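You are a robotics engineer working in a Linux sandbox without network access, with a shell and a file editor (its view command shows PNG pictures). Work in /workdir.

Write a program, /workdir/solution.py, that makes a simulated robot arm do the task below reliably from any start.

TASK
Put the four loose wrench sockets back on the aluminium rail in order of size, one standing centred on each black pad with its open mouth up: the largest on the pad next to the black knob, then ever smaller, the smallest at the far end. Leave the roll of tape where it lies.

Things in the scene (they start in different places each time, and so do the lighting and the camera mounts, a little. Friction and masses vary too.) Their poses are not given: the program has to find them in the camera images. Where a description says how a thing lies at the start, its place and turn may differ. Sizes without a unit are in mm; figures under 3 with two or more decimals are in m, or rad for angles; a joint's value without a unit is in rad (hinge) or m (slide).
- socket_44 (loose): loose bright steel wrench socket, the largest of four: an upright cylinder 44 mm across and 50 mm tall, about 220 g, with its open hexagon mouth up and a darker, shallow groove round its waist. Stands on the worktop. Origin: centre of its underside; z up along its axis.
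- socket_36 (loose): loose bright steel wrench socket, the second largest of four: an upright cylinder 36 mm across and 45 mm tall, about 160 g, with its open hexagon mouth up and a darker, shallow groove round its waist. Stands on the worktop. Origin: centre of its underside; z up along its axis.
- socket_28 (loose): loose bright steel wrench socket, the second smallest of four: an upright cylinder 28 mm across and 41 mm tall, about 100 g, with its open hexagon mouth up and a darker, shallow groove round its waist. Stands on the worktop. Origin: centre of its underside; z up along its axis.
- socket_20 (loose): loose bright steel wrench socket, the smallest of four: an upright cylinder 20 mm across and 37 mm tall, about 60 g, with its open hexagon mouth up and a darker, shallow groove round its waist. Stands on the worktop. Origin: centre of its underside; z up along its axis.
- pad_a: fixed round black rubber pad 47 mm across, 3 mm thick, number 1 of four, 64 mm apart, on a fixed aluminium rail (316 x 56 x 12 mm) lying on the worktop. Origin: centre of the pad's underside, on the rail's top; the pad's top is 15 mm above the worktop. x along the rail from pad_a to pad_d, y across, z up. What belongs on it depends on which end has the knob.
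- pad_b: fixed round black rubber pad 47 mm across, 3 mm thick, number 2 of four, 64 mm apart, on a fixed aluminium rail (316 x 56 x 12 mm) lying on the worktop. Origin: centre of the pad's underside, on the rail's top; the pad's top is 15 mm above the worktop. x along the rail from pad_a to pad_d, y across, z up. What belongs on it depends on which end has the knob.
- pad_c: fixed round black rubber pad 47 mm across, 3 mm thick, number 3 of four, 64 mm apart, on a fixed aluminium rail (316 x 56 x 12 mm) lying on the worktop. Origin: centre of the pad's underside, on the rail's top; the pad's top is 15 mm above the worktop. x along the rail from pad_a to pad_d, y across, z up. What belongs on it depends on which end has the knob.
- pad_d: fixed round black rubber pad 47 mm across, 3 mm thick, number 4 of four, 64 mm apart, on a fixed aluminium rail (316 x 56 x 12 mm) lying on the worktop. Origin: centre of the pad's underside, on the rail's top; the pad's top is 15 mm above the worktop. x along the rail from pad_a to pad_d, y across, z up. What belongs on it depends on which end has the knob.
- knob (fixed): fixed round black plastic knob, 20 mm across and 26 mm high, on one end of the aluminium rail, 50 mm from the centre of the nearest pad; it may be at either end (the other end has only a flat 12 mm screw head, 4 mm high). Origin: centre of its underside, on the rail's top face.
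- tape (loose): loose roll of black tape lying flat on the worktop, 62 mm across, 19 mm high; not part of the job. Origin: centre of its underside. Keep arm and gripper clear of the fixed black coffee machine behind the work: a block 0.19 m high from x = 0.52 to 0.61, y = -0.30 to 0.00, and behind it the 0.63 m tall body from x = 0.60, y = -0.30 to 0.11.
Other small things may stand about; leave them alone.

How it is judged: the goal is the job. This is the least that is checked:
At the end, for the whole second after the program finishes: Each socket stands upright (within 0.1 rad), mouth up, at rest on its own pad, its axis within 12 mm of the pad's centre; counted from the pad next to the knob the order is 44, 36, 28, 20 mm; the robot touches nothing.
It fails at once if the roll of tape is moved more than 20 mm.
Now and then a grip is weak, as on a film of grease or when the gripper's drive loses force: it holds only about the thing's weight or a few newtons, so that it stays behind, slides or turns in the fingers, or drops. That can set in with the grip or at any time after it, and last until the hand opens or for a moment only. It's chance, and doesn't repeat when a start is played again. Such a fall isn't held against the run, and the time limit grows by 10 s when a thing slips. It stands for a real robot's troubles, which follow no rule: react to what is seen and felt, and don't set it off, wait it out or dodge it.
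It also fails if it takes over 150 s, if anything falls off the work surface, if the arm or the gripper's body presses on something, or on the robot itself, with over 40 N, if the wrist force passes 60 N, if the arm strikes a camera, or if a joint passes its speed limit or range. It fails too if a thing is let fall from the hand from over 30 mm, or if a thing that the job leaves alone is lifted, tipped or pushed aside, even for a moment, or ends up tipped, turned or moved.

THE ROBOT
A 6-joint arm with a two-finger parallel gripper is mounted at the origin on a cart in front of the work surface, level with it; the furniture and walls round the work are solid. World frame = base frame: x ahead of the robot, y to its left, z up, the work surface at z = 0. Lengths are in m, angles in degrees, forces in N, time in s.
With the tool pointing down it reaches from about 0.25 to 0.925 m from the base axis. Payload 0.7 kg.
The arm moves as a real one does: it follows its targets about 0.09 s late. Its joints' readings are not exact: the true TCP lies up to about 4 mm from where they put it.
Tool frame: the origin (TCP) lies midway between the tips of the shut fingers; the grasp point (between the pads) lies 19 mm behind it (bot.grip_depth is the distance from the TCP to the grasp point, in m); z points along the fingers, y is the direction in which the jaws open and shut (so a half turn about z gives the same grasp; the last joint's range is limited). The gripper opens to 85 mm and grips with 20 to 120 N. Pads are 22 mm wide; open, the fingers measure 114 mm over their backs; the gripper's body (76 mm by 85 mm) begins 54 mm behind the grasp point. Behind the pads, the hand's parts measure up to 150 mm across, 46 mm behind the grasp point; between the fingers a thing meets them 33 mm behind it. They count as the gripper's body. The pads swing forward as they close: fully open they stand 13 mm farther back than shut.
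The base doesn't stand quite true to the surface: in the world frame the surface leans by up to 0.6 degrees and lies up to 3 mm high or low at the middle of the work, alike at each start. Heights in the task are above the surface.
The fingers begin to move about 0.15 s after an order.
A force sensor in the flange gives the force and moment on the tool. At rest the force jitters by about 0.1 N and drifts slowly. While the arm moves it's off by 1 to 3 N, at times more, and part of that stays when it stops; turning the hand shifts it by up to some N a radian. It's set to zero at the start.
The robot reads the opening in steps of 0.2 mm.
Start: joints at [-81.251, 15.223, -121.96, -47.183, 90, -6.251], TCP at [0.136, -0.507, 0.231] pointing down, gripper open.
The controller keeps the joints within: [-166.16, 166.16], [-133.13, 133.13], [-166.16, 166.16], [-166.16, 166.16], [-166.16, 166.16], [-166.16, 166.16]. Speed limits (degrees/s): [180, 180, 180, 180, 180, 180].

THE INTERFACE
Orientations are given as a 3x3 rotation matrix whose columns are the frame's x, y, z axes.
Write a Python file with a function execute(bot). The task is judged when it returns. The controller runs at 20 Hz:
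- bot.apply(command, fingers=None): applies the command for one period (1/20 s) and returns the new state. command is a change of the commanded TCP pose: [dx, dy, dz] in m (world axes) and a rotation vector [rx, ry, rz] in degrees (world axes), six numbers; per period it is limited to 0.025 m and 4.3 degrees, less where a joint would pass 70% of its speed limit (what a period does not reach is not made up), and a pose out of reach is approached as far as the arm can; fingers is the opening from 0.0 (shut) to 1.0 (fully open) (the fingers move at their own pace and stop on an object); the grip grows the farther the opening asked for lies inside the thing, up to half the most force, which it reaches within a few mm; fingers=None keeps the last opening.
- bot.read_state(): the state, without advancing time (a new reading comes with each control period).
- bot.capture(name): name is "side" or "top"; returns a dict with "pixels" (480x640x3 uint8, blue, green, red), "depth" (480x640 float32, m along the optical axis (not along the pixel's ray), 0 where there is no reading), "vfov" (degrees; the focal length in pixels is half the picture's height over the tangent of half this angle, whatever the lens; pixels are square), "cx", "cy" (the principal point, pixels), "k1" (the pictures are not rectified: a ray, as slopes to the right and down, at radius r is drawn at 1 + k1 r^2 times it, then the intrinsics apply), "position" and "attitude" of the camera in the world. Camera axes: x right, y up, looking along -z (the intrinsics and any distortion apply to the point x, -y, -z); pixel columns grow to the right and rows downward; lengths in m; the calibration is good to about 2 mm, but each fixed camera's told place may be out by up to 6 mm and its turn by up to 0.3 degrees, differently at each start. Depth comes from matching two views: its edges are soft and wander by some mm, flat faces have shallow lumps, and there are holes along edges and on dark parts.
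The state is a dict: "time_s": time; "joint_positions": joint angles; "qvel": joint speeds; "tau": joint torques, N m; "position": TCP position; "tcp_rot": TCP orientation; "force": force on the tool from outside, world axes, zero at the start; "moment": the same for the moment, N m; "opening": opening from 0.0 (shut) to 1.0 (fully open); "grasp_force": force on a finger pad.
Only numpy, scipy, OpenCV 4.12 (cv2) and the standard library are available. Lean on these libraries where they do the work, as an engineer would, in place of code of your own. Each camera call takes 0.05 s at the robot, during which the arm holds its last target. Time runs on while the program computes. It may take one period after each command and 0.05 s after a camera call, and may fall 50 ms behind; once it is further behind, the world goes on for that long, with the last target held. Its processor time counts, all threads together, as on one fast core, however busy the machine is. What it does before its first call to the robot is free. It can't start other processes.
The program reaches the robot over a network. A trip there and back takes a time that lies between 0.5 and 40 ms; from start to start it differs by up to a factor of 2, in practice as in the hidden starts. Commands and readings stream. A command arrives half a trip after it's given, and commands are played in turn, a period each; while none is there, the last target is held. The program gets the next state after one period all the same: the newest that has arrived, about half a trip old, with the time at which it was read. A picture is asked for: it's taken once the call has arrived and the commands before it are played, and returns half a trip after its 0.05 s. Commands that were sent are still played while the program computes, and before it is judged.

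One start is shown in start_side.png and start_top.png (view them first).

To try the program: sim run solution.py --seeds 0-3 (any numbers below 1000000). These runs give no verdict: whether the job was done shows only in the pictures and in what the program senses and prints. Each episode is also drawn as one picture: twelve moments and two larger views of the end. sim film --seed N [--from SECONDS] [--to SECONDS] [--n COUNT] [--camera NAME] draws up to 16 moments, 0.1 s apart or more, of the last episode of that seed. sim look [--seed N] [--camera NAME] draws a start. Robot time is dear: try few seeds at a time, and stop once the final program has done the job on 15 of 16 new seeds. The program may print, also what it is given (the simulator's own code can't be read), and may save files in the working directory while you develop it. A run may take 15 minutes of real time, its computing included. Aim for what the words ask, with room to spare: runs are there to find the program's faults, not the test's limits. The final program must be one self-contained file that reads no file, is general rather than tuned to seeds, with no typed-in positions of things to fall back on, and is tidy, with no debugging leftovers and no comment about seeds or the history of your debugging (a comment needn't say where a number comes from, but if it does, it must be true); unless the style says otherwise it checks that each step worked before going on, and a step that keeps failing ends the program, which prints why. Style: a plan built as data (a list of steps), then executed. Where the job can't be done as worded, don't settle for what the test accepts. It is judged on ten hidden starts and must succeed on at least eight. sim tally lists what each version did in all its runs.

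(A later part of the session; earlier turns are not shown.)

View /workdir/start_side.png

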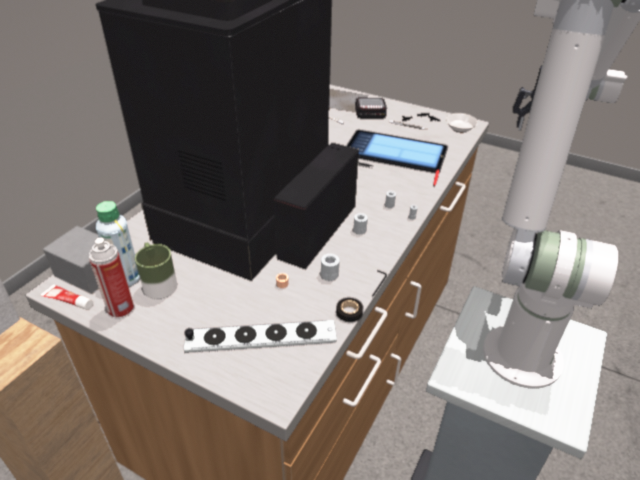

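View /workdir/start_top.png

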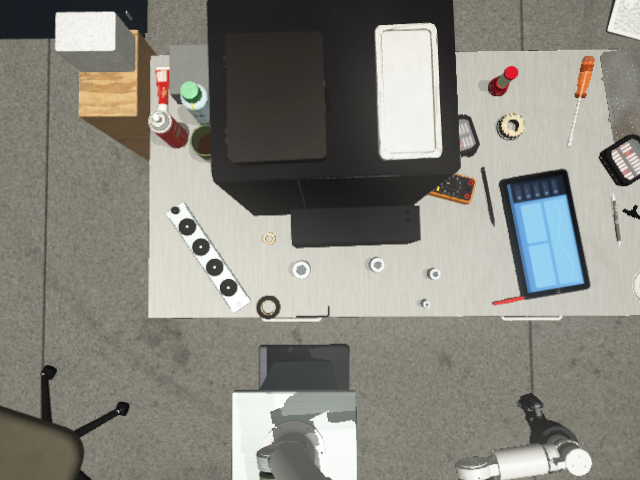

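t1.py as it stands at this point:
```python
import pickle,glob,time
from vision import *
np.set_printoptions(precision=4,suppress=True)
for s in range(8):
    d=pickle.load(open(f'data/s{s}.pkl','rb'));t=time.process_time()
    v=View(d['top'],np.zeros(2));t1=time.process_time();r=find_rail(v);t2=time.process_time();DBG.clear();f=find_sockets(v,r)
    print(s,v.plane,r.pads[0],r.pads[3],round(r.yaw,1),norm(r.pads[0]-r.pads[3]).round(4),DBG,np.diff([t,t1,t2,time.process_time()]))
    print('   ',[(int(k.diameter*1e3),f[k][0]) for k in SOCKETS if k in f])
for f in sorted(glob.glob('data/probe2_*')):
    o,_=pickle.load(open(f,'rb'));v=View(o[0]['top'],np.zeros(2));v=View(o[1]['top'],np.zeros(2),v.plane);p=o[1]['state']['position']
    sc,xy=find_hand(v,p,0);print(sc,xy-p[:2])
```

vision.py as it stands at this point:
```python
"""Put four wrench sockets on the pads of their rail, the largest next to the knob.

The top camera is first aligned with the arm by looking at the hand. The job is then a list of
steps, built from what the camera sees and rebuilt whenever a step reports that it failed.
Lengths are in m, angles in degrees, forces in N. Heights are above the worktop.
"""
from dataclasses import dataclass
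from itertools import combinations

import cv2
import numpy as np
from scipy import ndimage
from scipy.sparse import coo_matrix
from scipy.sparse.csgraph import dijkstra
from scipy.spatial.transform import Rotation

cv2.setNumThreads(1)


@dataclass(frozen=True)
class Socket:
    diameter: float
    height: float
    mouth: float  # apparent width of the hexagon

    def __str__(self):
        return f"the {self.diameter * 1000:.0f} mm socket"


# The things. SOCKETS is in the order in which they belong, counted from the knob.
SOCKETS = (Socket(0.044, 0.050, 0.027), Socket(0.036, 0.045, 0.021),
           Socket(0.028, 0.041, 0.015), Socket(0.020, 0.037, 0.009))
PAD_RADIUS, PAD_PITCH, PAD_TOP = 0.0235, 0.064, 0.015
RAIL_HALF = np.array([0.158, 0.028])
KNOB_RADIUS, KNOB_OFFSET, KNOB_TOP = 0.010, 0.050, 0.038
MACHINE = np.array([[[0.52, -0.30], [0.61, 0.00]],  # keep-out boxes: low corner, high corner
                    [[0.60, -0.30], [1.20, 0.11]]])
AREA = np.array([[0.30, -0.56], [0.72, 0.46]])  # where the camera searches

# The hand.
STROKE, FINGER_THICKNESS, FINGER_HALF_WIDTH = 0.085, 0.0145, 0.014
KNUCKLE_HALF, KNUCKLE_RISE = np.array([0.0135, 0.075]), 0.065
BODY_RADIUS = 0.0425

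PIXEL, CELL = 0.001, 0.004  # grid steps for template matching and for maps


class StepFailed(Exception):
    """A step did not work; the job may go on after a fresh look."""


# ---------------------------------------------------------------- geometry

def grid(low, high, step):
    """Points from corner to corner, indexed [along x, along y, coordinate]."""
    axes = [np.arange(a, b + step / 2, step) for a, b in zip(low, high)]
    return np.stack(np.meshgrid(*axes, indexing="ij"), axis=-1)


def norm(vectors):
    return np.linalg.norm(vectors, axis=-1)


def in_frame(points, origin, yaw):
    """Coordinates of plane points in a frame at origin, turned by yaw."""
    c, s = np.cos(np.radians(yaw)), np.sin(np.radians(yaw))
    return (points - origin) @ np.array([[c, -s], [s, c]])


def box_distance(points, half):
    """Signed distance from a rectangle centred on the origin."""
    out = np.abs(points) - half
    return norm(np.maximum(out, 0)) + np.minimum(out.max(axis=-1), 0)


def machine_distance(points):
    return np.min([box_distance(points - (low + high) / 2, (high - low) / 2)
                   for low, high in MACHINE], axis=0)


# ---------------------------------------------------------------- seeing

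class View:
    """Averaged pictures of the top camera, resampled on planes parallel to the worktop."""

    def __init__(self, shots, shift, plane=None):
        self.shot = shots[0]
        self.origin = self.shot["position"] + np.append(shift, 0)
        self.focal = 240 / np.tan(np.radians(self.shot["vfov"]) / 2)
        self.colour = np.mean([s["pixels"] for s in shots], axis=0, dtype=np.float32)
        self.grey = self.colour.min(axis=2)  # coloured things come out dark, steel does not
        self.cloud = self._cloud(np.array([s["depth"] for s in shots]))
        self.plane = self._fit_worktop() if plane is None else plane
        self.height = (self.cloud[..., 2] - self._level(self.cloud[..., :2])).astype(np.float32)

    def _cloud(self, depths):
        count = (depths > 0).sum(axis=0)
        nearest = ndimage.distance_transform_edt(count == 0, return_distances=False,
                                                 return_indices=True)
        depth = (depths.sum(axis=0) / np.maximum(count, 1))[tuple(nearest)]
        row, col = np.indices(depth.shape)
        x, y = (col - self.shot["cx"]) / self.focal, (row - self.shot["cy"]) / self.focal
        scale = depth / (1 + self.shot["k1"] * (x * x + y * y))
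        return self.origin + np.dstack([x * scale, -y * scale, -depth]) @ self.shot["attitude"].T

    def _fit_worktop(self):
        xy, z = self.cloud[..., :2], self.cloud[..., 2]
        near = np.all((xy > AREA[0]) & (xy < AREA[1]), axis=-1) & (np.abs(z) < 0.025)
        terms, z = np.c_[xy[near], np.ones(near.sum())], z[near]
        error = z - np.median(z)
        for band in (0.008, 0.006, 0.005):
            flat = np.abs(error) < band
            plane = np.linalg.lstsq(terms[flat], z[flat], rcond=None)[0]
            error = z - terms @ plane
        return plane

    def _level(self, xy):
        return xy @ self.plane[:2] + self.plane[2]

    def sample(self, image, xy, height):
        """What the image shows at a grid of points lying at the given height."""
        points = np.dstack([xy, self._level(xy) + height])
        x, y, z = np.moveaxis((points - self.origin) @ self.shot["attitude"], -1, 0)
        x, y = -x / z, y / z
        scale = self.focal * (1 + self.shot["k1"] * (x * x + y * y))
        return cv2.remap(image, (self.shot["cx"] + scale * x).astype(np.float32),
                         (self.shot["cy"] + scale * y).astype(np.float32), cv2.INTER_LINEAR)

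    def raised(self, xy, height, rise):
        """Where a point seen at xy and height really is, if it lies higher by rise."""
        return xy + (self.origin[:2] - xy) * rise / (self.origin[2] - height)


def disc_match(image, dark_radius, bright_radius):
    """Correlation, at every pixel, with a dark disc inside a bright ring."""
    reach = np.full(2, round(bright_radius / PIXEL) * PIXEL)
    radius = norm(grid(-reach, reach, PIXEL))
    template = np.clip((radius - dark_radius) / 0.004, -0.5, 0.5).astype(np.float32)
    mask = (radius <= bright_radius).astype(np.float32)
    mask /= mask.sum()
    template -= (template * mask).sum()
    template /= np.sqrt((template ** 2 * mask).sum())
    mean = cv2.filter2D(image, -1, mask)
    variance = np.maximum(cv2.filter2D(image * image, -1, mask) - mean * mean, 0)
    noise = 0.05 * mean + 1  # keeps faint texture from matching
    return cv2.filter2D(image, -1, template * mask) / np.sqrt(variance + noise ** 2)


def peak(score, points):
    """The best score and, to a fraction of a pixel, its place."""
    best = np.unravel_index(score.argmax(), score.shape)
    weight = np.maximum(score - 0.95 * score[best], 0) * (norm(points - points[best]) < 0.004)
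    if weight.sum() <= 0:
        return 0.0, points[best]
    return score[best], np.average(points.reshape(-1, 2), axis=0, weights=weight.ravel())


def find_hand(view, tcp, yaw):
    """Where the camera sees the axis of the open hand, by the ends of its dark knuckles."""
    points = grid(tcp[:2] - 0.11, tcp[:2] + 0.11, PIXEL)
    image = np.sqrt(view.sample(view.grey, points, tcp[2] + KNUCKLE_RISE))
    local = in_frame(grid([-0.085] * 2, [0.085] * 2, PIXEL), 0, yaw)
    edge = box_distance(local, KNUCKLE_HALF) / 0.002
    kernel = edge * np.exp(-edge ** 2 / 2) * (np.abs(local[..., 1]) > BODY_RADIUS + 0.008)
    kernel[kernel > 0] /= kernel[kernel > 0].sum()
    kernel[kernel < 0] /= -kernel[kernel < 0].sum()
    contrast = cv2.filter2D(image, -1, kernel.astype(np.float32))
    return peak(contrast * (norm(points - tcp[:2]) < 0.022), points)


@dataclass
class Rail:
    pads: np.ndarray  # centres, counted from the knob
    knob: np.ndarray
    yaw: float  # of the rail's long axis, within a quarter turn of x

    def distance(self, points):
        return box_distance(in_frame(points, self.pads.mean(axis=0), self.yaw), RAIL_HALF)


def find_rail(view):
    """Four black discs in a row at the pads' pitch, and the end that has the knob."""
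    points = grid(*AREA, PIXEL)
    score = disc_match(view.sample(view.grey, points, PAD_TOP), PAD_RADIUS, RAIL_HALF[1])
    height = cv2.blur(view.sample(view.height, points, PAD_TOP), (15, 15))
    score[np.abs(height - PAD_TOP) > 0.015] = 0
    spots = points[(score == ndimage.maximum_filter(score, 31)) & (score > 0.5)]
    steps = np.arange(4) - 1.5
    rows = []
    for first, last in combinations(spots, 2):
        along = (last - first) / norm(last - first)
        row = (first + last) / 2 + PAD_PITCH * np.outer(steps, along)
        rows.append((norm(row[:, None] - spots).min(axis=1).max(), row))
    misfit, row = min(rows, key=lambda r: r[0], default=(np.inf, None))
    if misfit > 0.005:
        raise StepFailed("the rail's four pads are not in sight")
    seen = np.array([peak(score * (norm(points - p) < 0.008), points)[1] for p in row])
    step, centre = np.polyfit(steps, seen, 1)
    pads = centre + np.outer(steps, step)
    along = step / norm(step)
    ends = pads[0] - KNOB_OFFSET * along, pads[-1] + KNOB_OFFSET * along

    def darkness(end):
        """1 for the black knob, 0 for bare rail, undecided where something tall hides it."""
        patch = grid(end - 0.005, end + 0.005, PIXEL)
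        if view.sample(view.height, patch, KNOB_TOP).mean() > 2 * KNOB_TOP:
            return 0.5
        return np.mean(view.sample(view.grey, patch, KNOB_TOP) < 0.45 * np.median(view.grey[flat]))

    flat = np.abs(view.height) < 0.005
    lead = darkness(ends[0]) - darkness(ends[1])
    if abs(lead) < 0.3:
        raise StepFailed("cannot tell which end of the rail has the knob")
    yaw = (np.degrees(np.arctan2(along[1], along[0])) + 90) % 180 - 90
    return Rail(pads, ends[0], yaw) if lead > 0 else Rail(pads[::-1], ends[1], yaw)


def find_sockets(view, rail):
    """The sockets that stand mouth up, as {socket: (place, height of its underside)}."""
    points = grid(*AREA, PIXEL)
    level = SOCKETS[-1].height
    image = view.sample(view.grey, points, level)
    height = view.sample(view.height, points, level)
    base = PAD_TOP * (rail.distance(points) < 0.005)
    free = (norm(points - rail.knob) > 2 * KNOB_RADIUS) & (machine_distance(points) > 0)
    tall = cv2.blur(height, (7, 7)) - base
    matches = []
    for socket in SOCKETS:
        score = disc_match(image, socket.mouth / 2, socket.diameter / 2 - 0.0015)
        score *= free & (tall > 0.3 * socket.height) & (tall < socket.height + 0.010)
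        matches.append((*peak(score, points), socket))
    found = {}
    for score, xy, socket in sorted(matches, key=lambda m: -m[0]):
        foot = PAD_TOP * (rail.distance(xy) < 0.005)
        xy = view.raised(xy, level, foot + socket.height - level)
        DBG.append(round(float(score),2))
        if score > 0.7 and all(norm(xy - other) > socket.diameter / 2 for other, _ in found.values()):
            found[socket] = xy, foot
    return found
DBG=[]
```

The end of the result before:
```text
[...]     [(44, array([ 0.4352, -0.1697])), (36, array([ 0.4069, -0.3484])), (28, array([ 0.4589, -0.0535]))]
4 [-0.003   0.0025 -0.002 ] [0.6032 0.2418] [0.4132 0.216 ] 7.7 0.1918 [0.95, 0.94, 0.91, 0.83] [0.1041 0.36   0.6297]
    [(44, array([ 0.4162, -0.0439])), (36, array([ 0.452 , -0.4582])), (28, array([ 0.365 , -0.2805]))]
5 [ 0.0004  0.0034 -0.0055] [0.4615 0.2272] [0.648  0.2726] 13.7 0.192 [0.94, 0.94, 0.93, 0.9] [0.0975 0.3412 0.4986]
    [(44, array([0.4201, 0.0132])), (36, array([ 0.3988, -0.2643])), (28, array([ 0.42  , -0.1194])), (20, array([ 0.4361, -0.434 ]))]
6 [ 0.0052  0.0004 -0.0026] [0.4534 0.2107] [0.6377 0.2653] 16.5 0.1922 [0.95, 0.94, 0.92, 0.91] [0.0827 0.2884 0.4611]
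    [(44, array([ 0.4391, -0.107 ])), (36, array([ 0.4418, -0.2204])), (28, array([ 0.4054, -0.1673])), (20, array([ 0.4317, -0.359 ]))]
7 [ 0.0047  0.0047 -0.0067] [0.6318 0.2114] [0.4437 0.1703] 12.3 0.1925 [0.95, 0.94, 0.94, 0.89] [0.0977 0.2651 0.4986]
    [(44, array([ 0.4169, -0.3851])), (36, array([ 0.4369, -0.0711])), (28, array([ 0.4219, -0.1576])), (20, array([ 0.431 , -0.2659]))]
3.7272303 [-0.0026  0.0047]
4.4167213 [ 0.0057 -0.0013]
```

```bash
cd /workdir; cat > t2.py <<'E'
import pickle,glob,time
from vision import *
np.set_printoptions(precision=2,suppress=True,linewidth=200)
for s in range(8):
    d=pickle.load(open(f'data/s{s}.pkl','rb'))
    v=View(d['top'],np.zeros(2));rail=find_rail(v)
    points = grid(*AREA, PIXEL);level=.037
    image = v.sample(v.grey, points, level);tall=cv2.blur(v.sample(v.height, points, level),(7,7))
    S=np.array([disc_match(image,k.mouth/2,k.diameter/2-.0005) for k in SOCKETS])
    m=S.max(0)*(tall>.011)*(tall<.06)*(machine_distance(points)>0)*(rail.distance(points)>0.01)
    print(s)
    for i,j in sorted(np.argwhere((m==ndimage.maximum_filter(m,25))&(m>.6)).tolist(),key=lambda a:-m[a[0],a[1]]):
        w=np.s_[max(i-25,0):i+26,max(j-25,0):j+26]
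        r=norm(points[w]-points[i,j])*1e3
        prof=np.array([np.median(image[w][abs(r-k)<.8]) for k in range(0,24,2)])
        print('  ',(points[i,j]*1e3).round(),S[:,i-2:i+3,j-2:j+3].max((1,2)),round(tall[i,j]*1e3),prof.round().astype(int))
E
python3 t2.py
```

```text
0
   [432. -22.] [0.92 0.87 0.53 0.26] 36 [116 116 117 117 117 124 166 217 241 243 230 209]
   [ 497. -377.] [0.39 0.91 0.87 0.54] 34 [104 104 105 109 131 179 220 231 219 190 184 185]
   [ 464. -248.] [-0.01  0.22  0.84  0.84] 31 [109 109 123 162 207 225 215 179 180 191 192 193]
   [ 683. -454.] [0.52 0.51 0.5  0.77] 25 [ 19  22  31  34  36  36  37  42  52  98 130 161]
   [420. -96.] [0.28 0.11 0.01 0.77] 21 [107 132 186 222 215 194 192 197 199 200 200 200]
   [ 665. -449.] [0.35 0.35 0.52 0.75] 31 [20 22 29 33 35 36 36 36 36 36 37 39]
1
   [463. -64.] [0.93 0.83 0.48 0.18] 37 [110 111 111 111 111 112 138 175 202 209 194 175]
   [ 472. -410.] [0.44 0.91 0.85 0.6 ] 35 [105 104  98  92 114 156 192 206 195 171 170 170]
   [ 439. -136.] [-0.16  0.29  0.89  0.79] 26 [111 110 113 139 176 203 197 177 172 173 174 174]
   [ 409. -227.] [ 0.11 -0.14  0.1   0.8 ] 23 [100 114 159 189 188 175 170 172 173 173 173 173]
   [ 678. -449.] [0.51 0.51 0.56 0.79] 30 [ 15  18  28  31  33  35  36  39  49  91 119 151]
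   [ 661. -444.] [0.35 0.35 0.56 0.75] 30 [14 20 27 31 33 34 34 34 34 34 35 35]
   [ 435. -116.] [0.39 0.48 0.61 0.57] 14 [ 90  89  93 115 151 171 175 174 174 174 173 173]
2
   [ 524. -403.] [0.93 0.85 0.49 0.12] 42 [102 102 102 101 100 103 138 186 217 222 208 168]
   [ 437. -246.] [0.44 0.92 0.82 0.47] 32 [104 104 103 101 116 161 207 220 207 170 156 180]
   [429.   3.] [0.04 0.44 0.9  0.86] 26 [ 74  73  97 142 197 220 218 208 206 207 207 207]
   [ 441. -158.] [0.11 0.   0.41 0.82] 18 [ 73 109 170 201 199 190 196 201 202 203 203 203]
   [ 670. -451.] [0.34 0.38 0.62 0.82] 31 [13 19 27 33 34 35 35 35 35 35 36 36]
   [ 687. -456.] [0.48 0.46 0.51 0.78] 30 [15 21 29 34 35 36 37 41 46 64 84 92]
3
   [ 435. -171.] [0.93 0.84 0.51 0.19] 40 [116 115 115 115 115 122 157 205 236 240 226 197]
   [ 407. -350.] [0.41 0.92 0.85 0.48] 32 [109 108 106 106 126 177 220 235 221 193 190 191]
   [459. -53.] [0.06 0.27 0.87 0.85] 27 [118 118 127 172 216 234 226 203 198 199 199 200]
   [ 483. -367.] [ 0.19 -0.08  0.09  0.78] 26 [ 96 112 180 211 207 192 186 188 190 190 189 190]
   [ 666. -457.] [0.35 0.34 0.54 0.76] 26 [15 22 29 34 35 36 36 36 36 37 37 39]
   [ 683. -463.] [0.51 0.51 0.52 0.76] 27 [ 16  22  30  34  36  37  39  45  53 100 134 169]
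   [ 482. -353.] [0.49 0.52 0.62 0.73] 11 [ 80  84 110 161 184 189 189 190 191 191 191 191]
4
   [ 452. -461.] [0.52 0.93 0.82 0.48] 35 [121 122 120 119 132 181 226 240 232 215 216 216]
   [416. -44.] [0.93 0.88 0.54 0.25] 38 [135 134 133 132 132 141 179 226 247 250 241 219]
   [ 365. -281.] [0.06 0.28 0.86 0.83] 32 [128 127 133 174 222 240 236 214 212 219 221 222]
   [ 657. -449.] [0.35 0.35 0.61 0.82] 26 [18 21 31 37 40 41 41 41 41 42 42 44]
   [ 674. -453.] [0.51 0.5  0.59 0.77] 27 [ 20  26  32  38  41  42  44  46  52  77 119 165]
   [ 416. -113.] [0.31 0.17 0.11 0.74] 22 [131 152 205 235 232 211 209 221 221 222 223 225]
   [ 372. -265.] [0.37 0.34 0.48 0.62] 18 [ 70  88 145 195 210 216 219 220 221 222 223 223]
5
   [420.  14.] [0.92 0.88 0.57 0.27] 39 [123 123 123 122 122 132 171 220 243 247 236 196]
   [ 399. -266.] [0.47 0.92 0.82 0.5 ] 35 [125 124 122 121 136 186 232 243 234 209 205 204]
   [ 420. -120.] [-0.04  0.36  0.9   0.82] 30 [123 121 125 162 215 239 232 206 198 206 210 210]
   [ 436. -434.] [ 0.08 -0.11  0.18  0.85] 24 [ 63 106 178 224 223 204 204 206 206 206 206 206]
   [ 680. -457.] [0.51 0.52 0.56 0.84] 27 [ 16  21  29  34  38  39  40  47  57  98 149 184]
   [ 663. -452.] [0.35 0.35 0.55 0.81] 26 [14 20 29 35 37 38 38 38 38 39 40 41]
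   [ 424. -102.] [0.29 0.37 0.54 0.61] 21 [114 116 138 181 205 210 209 210 210 210 210 211]
6
   [ 439. -107.] [0.94 0.86 0.53 0.19] 44 [111 111 111 111 112 118 152 200 229 233 220 195]
   [ 442. -221.] [0.38 0.92 0.85 0.49] 38 [110 110 110 111 130 174 219 230 217 189 169 179]
   [ 405. -168.] [0.02 0.27 0.88 0.84] 33 [109 107 117 155 198 222 214 185 167 180 190 192]
   [ 432. -359.] [ 0.21 -0.09  0.13  0.86] 24 [105 121 166 202 206 192 187 187 187 188 188 189]
   [ 684. -459.] [0.51 0.5  0.43 0.63] 28 [ 39  41  46  49  50  51  52  56  65 100 136 162]
7
   [ 416. -388.] [0.93 0.83 0.49 0.12] 43 [ 95  96  96  95  95  97 128 173 205 213 196 176]
   [437. -71.] [0.4  0.9  0.79 0.41] 35 [106 107 108 106 119 154 199 218 201 168 165 174]
   [ 422. -158.] [0.13 0.26 0.89 0.78] 32 [105 104 109 136 176 206 199 172 162 172 182 184]
   [ 431. -266.] [0.4  0.1  0.16 0.83] 26 [ 91 103 151 186 186 175 177 180 181 182 183 183]
   [ 686. -456.] [0.51 0.5  0.54 0.79] 29 [ 14  18  24  29  31  31  32  35  46  66 107 144]
   [ 670. -451.] [0.35 0.33 0.55 0.78] 28 [15 17 24 28 30 31 31 31 31 31 33 34]
```

```bash
cd /workdir; python3 - <<'E'
s=open('vision.py').read()
s=s[:s.index('def find_sockets')]
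s=s.replace('''(Socket(0.044, 0.050, 0.027), Socket(0.036, 0.045, 0.021),
           Socket(0.028, 0.041, 0.015), Socket(0.020, 0.037, 0.009))''','''(Socket(0.044, 0.050, 0.025), Socket(0.036, 0.045, 0.019),
           Socket(0.028, 0.041, 0.013), Socket(0.020, 0.037, 0.007))''')
s=s.replace('from dataclasses','from collections import Counter\nfrom dataclasses')
s=s.replace('''BODY_RADIUS = 0.0425
''','''BODY_HALF, BODY_RISE = np.array([0.040, 0.0425]), 0.070
LINKAGE_HALF, LINKAGE_RISE = np.array([0.020, 0.075]), 0.035
PAD_SWING = 0.013

# The way of working.
JAW_GAP = 0.007  # between each open finger and the socket
SQUEEZE = 0.008  # how far inside the socket the fingers are sent
OVERLAP = 0.022  # how far the fingertips reach below the socket's top
HEADROOM = 0.009  # left under the hand when it passes over something
TRAVEL_HEIGHT = 0.095
INNER_REACH = 0.32
FAST, CARRY, NEAR, TOUCH = 0.30, 0.14, 0.025, 0.007  # speeds, m/s
ACCELERATION, TURN_RATE, PERIOD = 0.7, 60.0, 0.05
TOUCH_FORCE, BUMP_FORCE, CRASH_FORCE = 3.5, 7.0, 20.0
CENTRED = 0.003  # a socket farther than this from its pad's centre is set again
MAX_FAILURES = 4
''')
s=s.replace('BODY_RADIUS + 0.008','BODY_HALF[1] + 0.008')
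s=s.replace('''        return np.mean(view.sample(view.grey, patch, KNOB_TOP) < 0.45 * np.median(view.grey[flat]))

    flat = np.abs(view.height) < 0.005
''','''        return np.mean(view.sample(view.grey, patch, KNOB_TOP) < 0.45 * view.worktop.min())

''')
s=s.replace('''self._level(self.cloud[..., :2])).astype(np.float32)
''','''self._level(self.cloud[..., :2])).astype(np.float32)
        self.worktop = np.median(self.colour[self.inside & (np.abs(self.height) < 0.005)], axis=0)
''').replace('''        self.plane = self._fit''','''        self.inside = np.all((self.cloud[..., :2] > AREA[0]) & (self.cloud[..., :2] < AREA[1]), -1)
        self.plane = self._fit''').replace("np.all((xy > AREA[0]) & (xy < AREA[1]), axis=-1) &","self.inside &")
s+='''def identify(view, xy, level):
    """The socket whose mouth is the dark spot at xy, or None if no bright rim encloses it."""
    radii, angles = np.arange(0, 0.020, 0.0005), np.radians(np.arange(0, 360, 10))
    spokes = xy + radii[:, None, None] * np.c_[np.cos(angles), np.sin(angles)]
    polar = view.sample(view.grey, spokes, level)
    profile = np.median(polar, axis=1)
    for socket in SOCKETS:
        on_rim = np.searchsorted(radii, (socket.mouth + socket.diameter) / 4)
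        rim, mouth = profile[on_rim], profile[0]
        middle = (rim + mouth) / 2
        width = 2 * radii[np.argmax(profile > middle)]
        if (abs(width - socket.mouth) <= 0.003 and np.quantile(polar[on_rim], 0.1) > middle
                and rim > 1.2 * mouth and rim > 0.4 * view.worktop.min()):
            return socket
    return None


def find_sockets(view, rail):
    """The sockets that stand mouth up, as {socket: (x, y, height of its underside)}."""
    points = grid(*AREA, PIXEL)
    level = SOCKETS[-1].height
    image = view.sample(view.grey, points, level)
    tall = cv2.blur(view.sample(view.height, points, level), (7, 7))
    tall -= PAD_TOP * (rail.distance(points) < 0)
    likely = (tall > 0.011) & (tall < 0.065) & (norm(points - rail.knob) > 2 * KNOB_RADIUS)
    scores = {s: likely * disc_match(image, s.mouth / 2, s.diameter / 2 - 0.0015) for s in SOCKETS}
    best = np.max(list(scores.values()), axis=0)
    matches = []
    for i, j in np.argwhere((best == ndimage.maximum_filter(best, 15)) & (best > 0.65)):
        socket = identify(view, points[i, j], level)
        if socket:
            around = np.s_[max(i - 4, 0):i + 5, max(j - 4, 0):j + 5]
            matches.append((*peak(scores[socket][around], points[around]), socket))
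    found = {}
    for score, xy, socket in sorted(matches, key=lambda m: -m[0]):
        foot = PAD_TOP * (rail.distance(xy) < 0.002)
        if score > 0.7:
            xy = view.raised(xy, level, foot + socket.height - level)
            found.setdefault(socket, np.append(xy, foot))
    return found


class Scene:
    """One look at the work: the standing sockets and a height map of everything else."""

    def __init__(self, view, rail):
        self.rail = rail
        self.sockets = find_sockets(view, rail)
        self.cells = grid(*AREA, CELL)
        self.brink = view.sample(view.height, self.cells, 0) < -0.03
        self.clutter = self._clutter(view)

    def _clutter(self, view):
        height = cv2.blur(view.height, (3, 3))
        tint = view.colour / view.worktop
        xy, top = view.cloud[..., :2], np.where(height > 0.010, height + 0.004, 0)
        # Depth flattens small things, so those that show by their colour get a least height.
        top = np.maximum(top, 0.020 * (np.ptp(tint, axis=2) > 0.25))
        top = np.maximum(top, 0.004 * (tint.max(axis=2) < 0.3))
        ragged = cv2.morphologyEx(height, cv2.MORPH_GRADIENT, np.ones((7, 7))) > 0.07
        arm = (height > 0.08) & (norm(xy) < INNER_REACH + 0.12)
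        real = view.inside & (top > 0) & ~ragged & ~arm & (height > -0.01)
        heights = np.zeros(self.cells.shape[:2])
        np.maximum.at(heights, tuple(self.index(xy[real]).T), top[real])
        heights[(self.rail.distance(self.cells) < 0.008) & (heights < PAD_TOP + 0.014)] = 0
        heights[norm(self.cells - self.rail.knob) < KNOB_RADIUS + 0.012] = 0
        heights[machine_distance(self.cells) < 0.012] = 0
        for socket, place in self.sockets.items():
            heights[norm(self.cells - place[:2]) < socket.diameter / 2 + 0.016] = 0
        return heights

    def index(self, xy):
        cell = np.round((xy - AREA[0]) / CELL).astype(int)
        return np.clip(cell, 0, np.array(self.cells.shape[:2]) - 1)

    def heights(self, without=None):
        """Height map of all things but the coffee machine and the given socket."""
        heights = np.maximum(self.clutter, PAD_TOP * (self.rail.distance(self.cells) < 0))
        heights[norm(self.cells - self.rail.knob) < KNOB_RADIUS + CELL / 2] = KNOB_TOP
        for socket, place in self.sockets.items():
            if socket != without:
                covered = norm(self.cells - place[:2]) < (socket.diameter + CELL) / 2
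                heights[covered] = place[2] + socket.height
        return heights

    def pad(self, socket):
        return np.append(self.rail.pads[SOCKETS.index(socket)], PAD_TOP)

    def is_home(self, socket):
        return socket in self.sockets and norm(self.sockets[socket] - self.pad(socket)) < CENTRED


# ---------------------------------------------------------------- planning motions

def hand_parts(opening):
    """The hand from above: rectangles (half sizes) and how far over the TCP each begins."""
    fingers = np.array([FINGER_HALF_WIDTH, opening / 2 + FINGER_THICKNESS])
    return (fingers, 0.0), (LINKAGE_HALF, LINKAGE_RISE), (BODY_HALF, BODY_RISE)


def open_width(socket):
    return socket.diameter + 2 * JAW_GAP


def tip_offset(socket):
    """How far behind the TCP the fingertips stand when they hold the socket."""
    return PAD_SWING * (socket.diameter / STROKE) ** 2


def grip_height(socket):
    """Height of the TCP over the underside of a held socket."""
    return socket.height - OVERLAP - tip_offset(socket)


def machine_clearance(xy, yaw):
    corners = np.vstack([half * grid([-1, -1], [1, 1], 0.25).reshape(-1, 2)
                         for half in (LINKAGE_HALF, BODY_HALF)])
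    return machine_distance(xy + in_frame(corners, 0, -yaw)).min()


def choose_yaw(scene, socket, place):
    """The turn of the hand that leaves room round the socket; if possible, jaws across the rail."""
    heights = scene.heights(without=socket)
    near = (heights > 0) & (norm(scene.cells - place[:2]) < 0.12)
    points, tops = scene.cells[near], heights[near]
    tcp_height = place[2] + grip_height(socket)

    def room(yaw):
        local = in_frame(points, place[:2], yaw)
        gaps = [box_distance(local[tops > tcp_height + rise - 0.004], half).min(initial=1)
                for half, rise in hand_parts(open_width(socket))]
        return min(*gaps, machine_clearance(place[:2], yaw))

    yaws = np.append(np.arange(-90, 91, 5), scene.rail.yaw)
    yaw = max(yaws, key=lambda a: min(room(a), 0.016) - 2e-5 * abs(a - scene.rail.yaw))
    if room(yaw) < 0.003:
        raise StepFailed(f"there is no room for the hand round {socket}")
    return yaw


def cheapest_path(scene, cost, start, goal):
    """A smoothed least-cost path over the map's cells, from start to goal."""
    ids = np.arange(cost.size).reshape(cost.shape)
    pairs = [(ids[1:], ids[:-1], 1), (ids[:, 1:], ids[:, :-1], 1),
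             (ids[1:, 1:], ids[:-1, :-1], 2 ** 0.5), (ids[1:, :-1], ids[:-1, 1:], 2 ** 0.5)]
    one, other = (np.concatenate([pair[k].ravel() for pair in pairs]) for k in (0, 1))
    length = np.concatenate([np.full(pair[0].size, pair[2]) for pair in pairs])
    graph = coo_matrix((length * (cost.flat[one] + cost.flat[other]), (one, other)),
                       shape=(cost.size, cost.size))
    chain = [ids[tuple(scene.index(start))]]
    onward = dijkstra(graph, directed=False, indices=ids[tuple(scene.index(goal))],
                      return_predecessors=True)[1]
    while onward[chain[-1]] >= 0:
        chain.append(onward[chain[-1]])
    path = np.vstack([start, scene.cells.reshape(-1, 2)[chain[1:-1]], goal])
    path = np.pad(path, ((16, 16), (0, 0)), "reflect", reflect_type="odd")
    return ndimage.gaussian_filter1d(path, 4, axis=0)[16:-16]


def plan_route(scene, start, goal, goal_yaw, held=None):
    """Poses from above the start to above the goal, round the coffee machine.

    A held socket is taken over bare worktop, just so high that it would slide clear of the
    fingers if it slipped: it then has little way to fall, and is never dragged along.
    """
    def crowding(gap, wanted):
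        return np.clip(1 - gap / wanted, 0, None) ** 2

    turning_room = norm(LINKAGE_HALF) + 0.012
    heights = scene.heights(without=held)
    cost = (1 + 3000 * crowding(machine_distance(scene.cells), turning_room + 0.010)
            + 1e5 * crowding(norm(scene.cells), INNER_REACH))
    if held:
        on_rail = scene.rail.distance(scene.cells) < 0
        things = (heights > PAD_TOP * on_rail) | scene.brink
        gap = ndimage.distance_transform_edt(~things) * CELL - held.diameter / 2
        cost += 20 * crowding(gap, 0.035)
        cost += 3 * (scene.rail.distance(scene.cells) < held.diameter / 2 + 0.010)
    path = cheapest_path(scene, cost, start[:2], goal)
    turn = np.cumsum(np.append(0, 1e-6 + (machine_distance(path[1:]) > turning_room)))
    yaws = start[3] + (goal_yaw - start[3]) * np.interp(turn / turn[-1], [0, 0.85], [0, 1])
    if min(machine_clearance(xy, yaw) for xy, yaw in zip(path, yaws)) < 0.002:
        raise StepFailed("there is no way past the coffee machine")

    points, tops = scene.cells[heights > 0], heights[heights > 0]
    lows = []
    for xy, yaw in zip(path, yaws):
        local = in_frame(points, xy, yaw)
        low = max(tops[box_distance(local, half) < 0.008].max(initial=0) - rise
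                  for half, rise in hand_parts(held.diameter if held else STROKE))
        if held:
            ground = tops[norm(local) < held.diameter / 2 + 0.008].max(initial=0)
            low = max(low, ground + held.height - tip_offset(held))
        lows.append(max(low + HEADROOM, 0 if held else TRAVEL_HEIGHT))
    z = ndimage.uniform_filter1d(ndimage.maximum_filter1d(lows, 9), 9)
    return np.c_[path, z, yaws]


# ---------------------------------------------------------------- moving

def attitude(pose):
    return Rotation.from_euler("xz", [180, pose[3]], degrees=True)


class Arm:
    """Moves the downward-pointing hand through poses (x, y, z, yaw), watching force and grip."""

    def __init__(self, bot):
        self.bot = bot
        self.state = bot.read_state()
        self.pose = self.measured()
        self.fingers = STROKE
        self.held = None

    def measured(self):
        x_axis = self.state["tcp_rot"][:, 0]
        return np.append(self.state["position"], np.degrees(np.arctan2(x_axis[1], x_axis[0])))

    @property
    def opening(self):
        return self.state["opening"] * STROKE

    def _send(self, pose):
        turn = (attitude(pose) * attitude(self.pose).inv()).as_rotvec(degrees=True)
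        self.state = self.bot.apply(np.append(pose[:3] - self.pose[:3], turn), self.fingers / STROKE)
        self.pose = np.array(pose)

    def wait(self, seconds):
        """Holds still and returns the mean force of the last readings."""
        forces = []
        for _ in range(round(seconds / PERIOD)):
            self._send(self.pose)
            forces.append(self.state["force"])
        return np.mean(forces[-3:], axis=0)

    def set_fingers(self, width):
        """Moves the fingers and waits until they have stopped."""
        self.fingers = width
        self.wait(0.3)
        for _ in range(20):
            before = self.opening
            self.wait(0.1)
            if abs(self.opening - before) < 0.0003:
                break

    def check_grip(self):
        if self.held and abs(self.opening - self.held.diameter) > 0.003:
            raise StepFailed(f"{self.held} is not in the hand")

    def follow(self, poses, speed, force_limit=CRASH_FORCE, touch=False):
        """Runs through the poses. Contact is a failure, unless touch is what is asked for."""
        poses = np.vstack([self.pose, poses])
        legs = np.diff(poses, axis=0)
        turning = np.abs(legs[:, 3:]).max(axis=1) * speed / TURN_RATE
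        way = np.append(0, np.cumsum(np.maximum(norm(legs[:, :3]), turning)))
        ticks = max(int(np.ceil(way[-1] / speed / PERIOD)), 1)
        ramp = np.hanning(int(speed / ACCELERATION / PERIOD) + 3)
        progress = np.cumsum(np.convolve(np.ones(ticks), ramp[1:-1]))
        rest = self.wait(PERIOD)
        for s in progress * way[-1] / progress[-1]:
            self._send([np.interp(s, way, column) for column in poses.T] * np.ones(1))
            self.check_grip()
            push = self.state["force"] - rest
            if norm(push) > force_limit or (touch and push[2] > TOUCH_FORCE):
                self._send(np.append(self.state["position"], self.pose[3:]))
                if touch and push[2] > TOUCH_FORCE:
                    return True
                raise StepFailed(f"the hand ran into something ({norm(push):.0f} N)")
        return False

    def to_height(self, z, speed, **guards):
        return self.follow([[*self.pose[:2], z, *self.pose[3:]]], speed, **guards)

    def travel(self, route, speed):
        if route[0, 2] > self.pose[2] + 0.005:
            self.to_height(route[0, 2], speed)
        self.follow(route, speed)

    def settle(self):
        """Lets the arm come to rest and checks that it is where it was sent."""
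        self.wait(0.3)
        miss = norm(self.state["position"] - self.pose[:3])
        if miss > 0.004:
            self.pose = self.measured()
            raise StepFailed(f"the arm stopped {miss * 1000:.0f} mm from its goal")


# ---------------------------------------------------------------- the job

class Job:
    """The steps. Each checks its own result and raises StepFailed if that is wrong."""

    def __init__(self, bot):
        self.bot, self.arm = bot, Arm(bot)
        self.shift = np.zeros(2)  # correction of the camera's told place
        self.aim = np.zeros(2)  # correction learnt from the sockets already set down
        self.first_shots = self.plane = self.rail = self.scene = None

    def shots(self):
        return [self.bot.capture("top") for _ in range(4)]

    def go(self, xy, yaw, held=None):
        route = plan_route(self.scene, self.arm.pose, xy, yaw, held)
        self.arm.travel(route, CARRY if held else FAST)

    def survey(self):
        """Finds the worktop and the rail while the arm is out of the picture."""
        self.first_shots = self.first_shots or self.shots()
        view = View(self.first_shots, self.shift)
        self.plane, self.rail = view.plane, find_rail(view)
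        self.scene = Scene(view, self.rail)

    def align(self):
        """Shows the open hand to the camera and corrects the camera's place to match the arm."""
        below = self.first_shots[0]["position"][:2]
        spot = np.array([min(below[0], MACHINE[0, 0, 0] - 0.095), below[1]])
        self.arm.fingers = STROKE
        if self.arm.pose[0] < AREA[0, 0]:
            self.arm.follow([[AREA[0, 0] + 0.05, -0.25, 0.15, -30]], FAST)
        self.go(spot, -8)
        errors = []
        for offset, yaw in ((0, -8), (0.012, 8)):
            self.arm.follow([[spot[0], spot[1] + offset, *self.arm.pose[2:3], yaw]], CARRY)
            self.arm.settle()
            view = View(self.shots(), self.shift, self.plane)
            tcp = self.arm.measured()
            contrast, seen = find_hand(view, tcp[:3], tcp[3])
            if contrast < 1.0:
                raise StepFailed("the camera does not see the hand")
            errors.append(tcp[:2] - seen)
        if norm(errors[0] - errors[1]) > 0.004:
            raise StepFailed("two sightings of the hand disagree")
        self.shift = self.shift + np.mean(errors, axis=0)

    def approach(self, socket):
        """Brings the open fingers down on either side of the socket."""
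        place = self.scene.sockets[socket]
        yaw = choose_yaw(self.scene, socket, place)
        self.arm.fingers = open_width(socket)
        self.go(place[:2], yaw)
        self.arm.to_height(place[2] + socket.height + 0.006, CARRY)
        self.arm.settle()
        self.arm.to_height(place[2] + grip_height(socket), NEAR, force_limit=BUMP_FORCE)

    def grip(self, socket):
        self.arm.set_fingers(socket.diameter - SQUEEZE)
        self.arm.held = socket
        self.arm.check_grip()

    def carry(self, socket):
        pad = self.scene.pad(socket)
        self.go(pad[:2] + self.aim, choose_yaw(self.scene, socket, pad), held=socket)

    def set_down(self, socket):
        """Lowers the socket until the pad is felt, then lets go."""
        self.arm.settle()
        landing = PAD_TOP + grip_height(socket)
        self.arm.to_height(min(self.arm.pose[2], landing + OVERLAP + HEADROOM), NEAR)
        if not self.arm.to_height(landing - 0.010, TOUCH, touch=True):
            raise StepFailed(f"{socket} was not felt to land on its pad")
        self.arm.wait(0.15)
        self.let_go()

    def let_go(self):
        if self.arm.held:
            width, self.arm.held = open_width(self.arm.held), None
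            self.arm.set_fingers(width)
            if self.arm.opening < width - 0.003:
                raise StepFailed("the hand does not open")

    def look(self):
        """Takes the arm off the worktop and looks; from elsewhere if its shadow hides a socket."""
        for bearing in np.radians([20, -25, 50]):
            self.go((INNER_REACH + 0.005) * np.array([np.cos(bearing), np.sin(bearing)]), 0)
            self.arm.wait(0.1)
            self.scene = Scene(View(self.shots(), self.shift, self.plane), self.rail)
            if len(self.scene.sockets) == len(SOCKETS):
                return
        lost = ", ".join(str(s) for s in SOCKETS if s not in self.scene.sockets)
        raise StepFailed(f"not seen standing mouth up: {lost}")

    def inspect(self, socket):
        """Checks that the socket stands centred, and learns from what it is off along the jaws."""
        yaw = self.arm.pose[3]
        self.look()
        miss = (self.scene.sockets[socket] - self.scene.pad(socket))[:2]
        if norm(miss) < 0.008:
            self.aim -= 0.7 * in_frame(in_frame(miss, 0, yaw) * [0, 1], 0, -yaw)
        if not self.scene.is_home(socket):
            raise StepFailed(f"{socket} stands {norm(miss) * 1000:.1f} mm off its pad's centre")

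    def confirm(self):
        for socket in SOCKETS:
            if not self.scene.is_home(socket):
                raise StepFailed(f"{socket} is not centred on its pad")

    def plan(self):
        """The steps still to do. The socket nearest the rail goes first, which clears the way."""
        loose = [s for s in self.scene.sockets if not self.scene.is_home(s)]
        loose.sort(key=lambda s: self.rail.distance(self.scene.sockets[s][:2]))
        moves = ("approach", "grip", "carry", "set_down", "inspect")
        return [(name, socket) for socket in loose for name in moves] + [("confirm",)]


def run(job, steps, recovery):
    """Executes the steps; a failed one is followed by recovery(). False if one keeps failing."""
    failures = Counter()
    while steps:
        step = name, *arguments = steps.pop(0)
        try:
            if name == "plan":
                steps = job.plan()
            else:
                getattr(job, name)(*arguments)
        except StepFailed as reason:
            failures[step] += 1
            print(f"{job.arm.state['time_s']:.1f} s: {name} failed: {reason}")
            if failures[step] >= MAX_FAILURES:
                print(f"Giving up: {name} failed {MAX_FAILURES} times.")
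                return False
            steps = list(recovery)
    return True


def execute(bot):
    job = Job(bot)
    setup = [("survey",), ("align",), ("survey",)]
    recovery = [("let_go",), ("look",), ("plan",)]
    if run(job, list(setup), setup) and run(job, [("plan",)], recovery):
        print("Done: all four sockets stand centred on their pads, the largest by the knob.")
'''
open('solution.py','w').write(s)
E
cat > t1.py <<'E'
import pickle,glob,time,sys
from solution import *
np.set_printoptions(precision=4,suppress=True)
ims=[]
for s in range(8):
    d=pickle.load(open(f'data/s{s}.pkl','rb'));t=time.process_time()
    v=View(d['top'],np.zeros(2));r=find_rail(v);t2=time.process_time();sc=Scene(v,r);t3=time.process_time()
    print(s,[(int(k.diameter*1e3),sc.sockets[k]) for k in SOCKETS if k in sc.sockets],t3-t2)
    K=3;im=cv2.resize(cv2.applyColorMap(np.clip(sc.heights()/.06*255,0,255).astype('u1'),cv2.COLORMAP_TURBO),None,fx=K,fy=K,interpolation=0)
    im[cv2.resize((machine_distance(sc.cells)<0).astype('u1'),None,fx=K,fy=K,interpolation=0)>0]=128
    for k in sorted(sc.sockets,key=lambda k:r.distance(sc.sockets[k][:2])):
        p=sc.sockets[k];t=time.process_time();y=choose_yaw(sc,k,p);y2=choose_yaw(sc,k,sc.pad(k));R=plan_route(sc,np.r_[p,y],sc.pad(k)[:2],y2,k)
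        print('   ',k,y,y2,R[:,2].min().round(3),R[:,2].max().round(3),machine_clearance(p[:2],y).round(3),round(time.process_time()-t,2))
        cv2.polylines(im,[(((R[:,:2]-AREA[0])/CELL+.5)*K)[:,::-1].astype('i4')],False,(255,255,255));sc.sockets[k]=sc.pad(k)
    ims.append(im[::-1,::-1])
cv2.imwrite('t.png',np.vstack([np.hstack(ims[i:i+2]) for i in range(0,8,2)]))
E
python3 t1.py
```

View /workdir/t.png

```text
0 [(44, array([ 0.4325, -0.0222,  0.    ])), (36, array([ 0.4964, -0.375 ,  0.    ])), (28, array([ 0.4645, -0.247 ,  0.    ])), (20, array([ 0.42 , -0.096,  0.   ]))] 0.43806183899999995
    the 44 mm socket 5.98836665338996 5.98836665338996 0.056 0.075 0.043 0.09
    the 20 mm socket 5.98836665338996 5.98836665338996 0.045 0.06 0.056 0.1
    the 28 mm socket 0.0 5.98836665338996 0.049 0.064 0.016 0.11
    the 36 mm socket 10.0 5.98836665338996 0.052 0.068 0.017 0.13
1 [(44, array([ 0.4634, -0.0641,  0.    ])), (36, array([ 0.472 , -0.4077,  0.    ])), (28, array([ 0.4396, -0.1352,  0.    ])), (20, array([ 0.4092, -0.2261,  0.    ]))] 0.4540370490000001
    the 44 mm socket 0.0 32.82736165190471 0.056 0.071 0.017 0.12
    the 28 mm socket 32.82736165190471 32.82736165190471 0.049 0.074 0.023 0.16
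    the 20 mm socket 32.82736165190471 32.82736165190471 0.045 0.074 0.053 0.19
    the 36 mm socket 32.82736165190471 32.82736165190471 0.052 0.117 0.063 0.18
2 [(44, array([ 0.5231, -0.4002,  0.    ])), (36, array([ 0.4375, -0.2455,  0.    ])), (28, array([0.4295, 0.0023, 0.    ])), (20, array([ 0.4412, -0.1582,  0.    ]))] 0.5204717309999998
    the 28 mm socket -5.0 8.30718702338838 0.049 0.064 0.051 0.12
    the 20 mm socket 8.30718702338838 8.30718702338838 0.045 0.06 0.033 0.19
    the 36 mm socket 8.30718702338838 8.30718702338838 0.052 0.067 0.037 0.17
    the 44 mm socket 8.30718702338838 8.30718702338838 0.056 0.071 0.023 0.18
3 [(44, array([ 0.4352, -0.1698,  0.    ])), (36, array([ 0.407 , -0.3483,  0.    ])), (28, array([ 0.4589, -0.0535,  0.    ])), (20, array([ 0.483, -0.367,  0.   ]))] 0.49578513199999996
    the 28 mm socket 5.0 22.40685946247156 0.049 0.064 0.018 0.13
    the 44 mm socket 22.40685946247156 22.40685946247156 0.056 0.071 0.032 0.14
    the 36 mm socket 22.40685946247156 22.40685946247156 0.052 0.067 0.083 0.14
    the 20 mm socket 22.40685946247156 22.40685946247156 0.045 0.101 0.02 0.13
4 [(44, array([ 0.4162, -0.0439,  0.    ])), (36, array([ 0.452 , -0.4583,  0.    ])), (28, array([ 0.365 , -0.2803,  0.    ])), (20, array([ 0.416 , -0.1125,  0.    ]))] 0.4141450640000004
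    the 44 mm socket 0.0 7.728712480093691 0.056 0.071 0.064 0.08
    the 20 mm socket 7.728712480093691 7.728712480093691 0.045 0.06 0.059 0.09
    the 28 mm socket 7.728712480093691 7.728712480093691 0.049 0.064 0.111 0.11
    the 36 mm socket 7.728712480093691 7.728712480093691 0.052 0.067 0.1 0.13
5 [(44, array([0.4202, 0.0133, 0.    ])), (36, array([ 0.3988, -0.2643,  0.    ])), (28, array([ 0.4199, -0.1194,  0.    ])), (20, array([ 0.436, -0.434,  0.   ]))] 0.36004049800000004
    the 44 mm socket 25.0 13.706773539307832 0.056 0.073 0.046 0.09
    the 28 mm socket 13.706773539307832 13.706773539307832 0.049 0.064 0.051 0.11
    the 36 mm socket 13.706773539307832 13.706773539307832 0.052 0.074 0.072 0.13
    the 20 mm socket 13.706773539307832 13.706773539307832 0.045 0.06 0.1 0.16
6 [(44, array([ 0.4391, -0.1069,  0.    ])), (36, array([ 0.4418, -0.2203,  0.    ])), (28, array([ 0.4054, -0.1672,  0.    ])), (20, array([ 0.4318, -0.3588,  0.    ]))] 0.36524522000000026
    the 44 mm socket 16.51193290048522 16.51193290048522 0.056 0.071 0.03 0.09
    the 28 mm socket -20.0 16.51193290048522 0.049 0.064 0.062 0.1
    the 36 mm socket 16.51193290048522 16.51193290048522 0.052 0.067 0.028 0.11
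    the 20 mm socket 16.51193290048522 16.51193290048522 0.045 0.069 0.061 0.13
7 [(44, array([ 0.417 , -0.3851,  0.    ])), (36, array([ 0.4369, -0.0711,  0.    ])), (28, array([ 0.422 , -0.1575,  0.    ])), (20, array([ 0.431 , -0.2657,  0.    ]))] 0.43335611200000024
    the 36 mm socket 12.339677786730334 12.339677786730334 0.052 0.067 0.035 0.12
    the 28 mm socket 12.339677786730334 12.339677786730334 0.049 0.064 0.05 0.12
    the 20 mm socket 12.339677786730334 12.339677786730334 0.045 0.06 0.041 0.14
    the 44 mm socket 12.339677786730334 12.339677786730334 0.056 0.071 0.081 0.21
```

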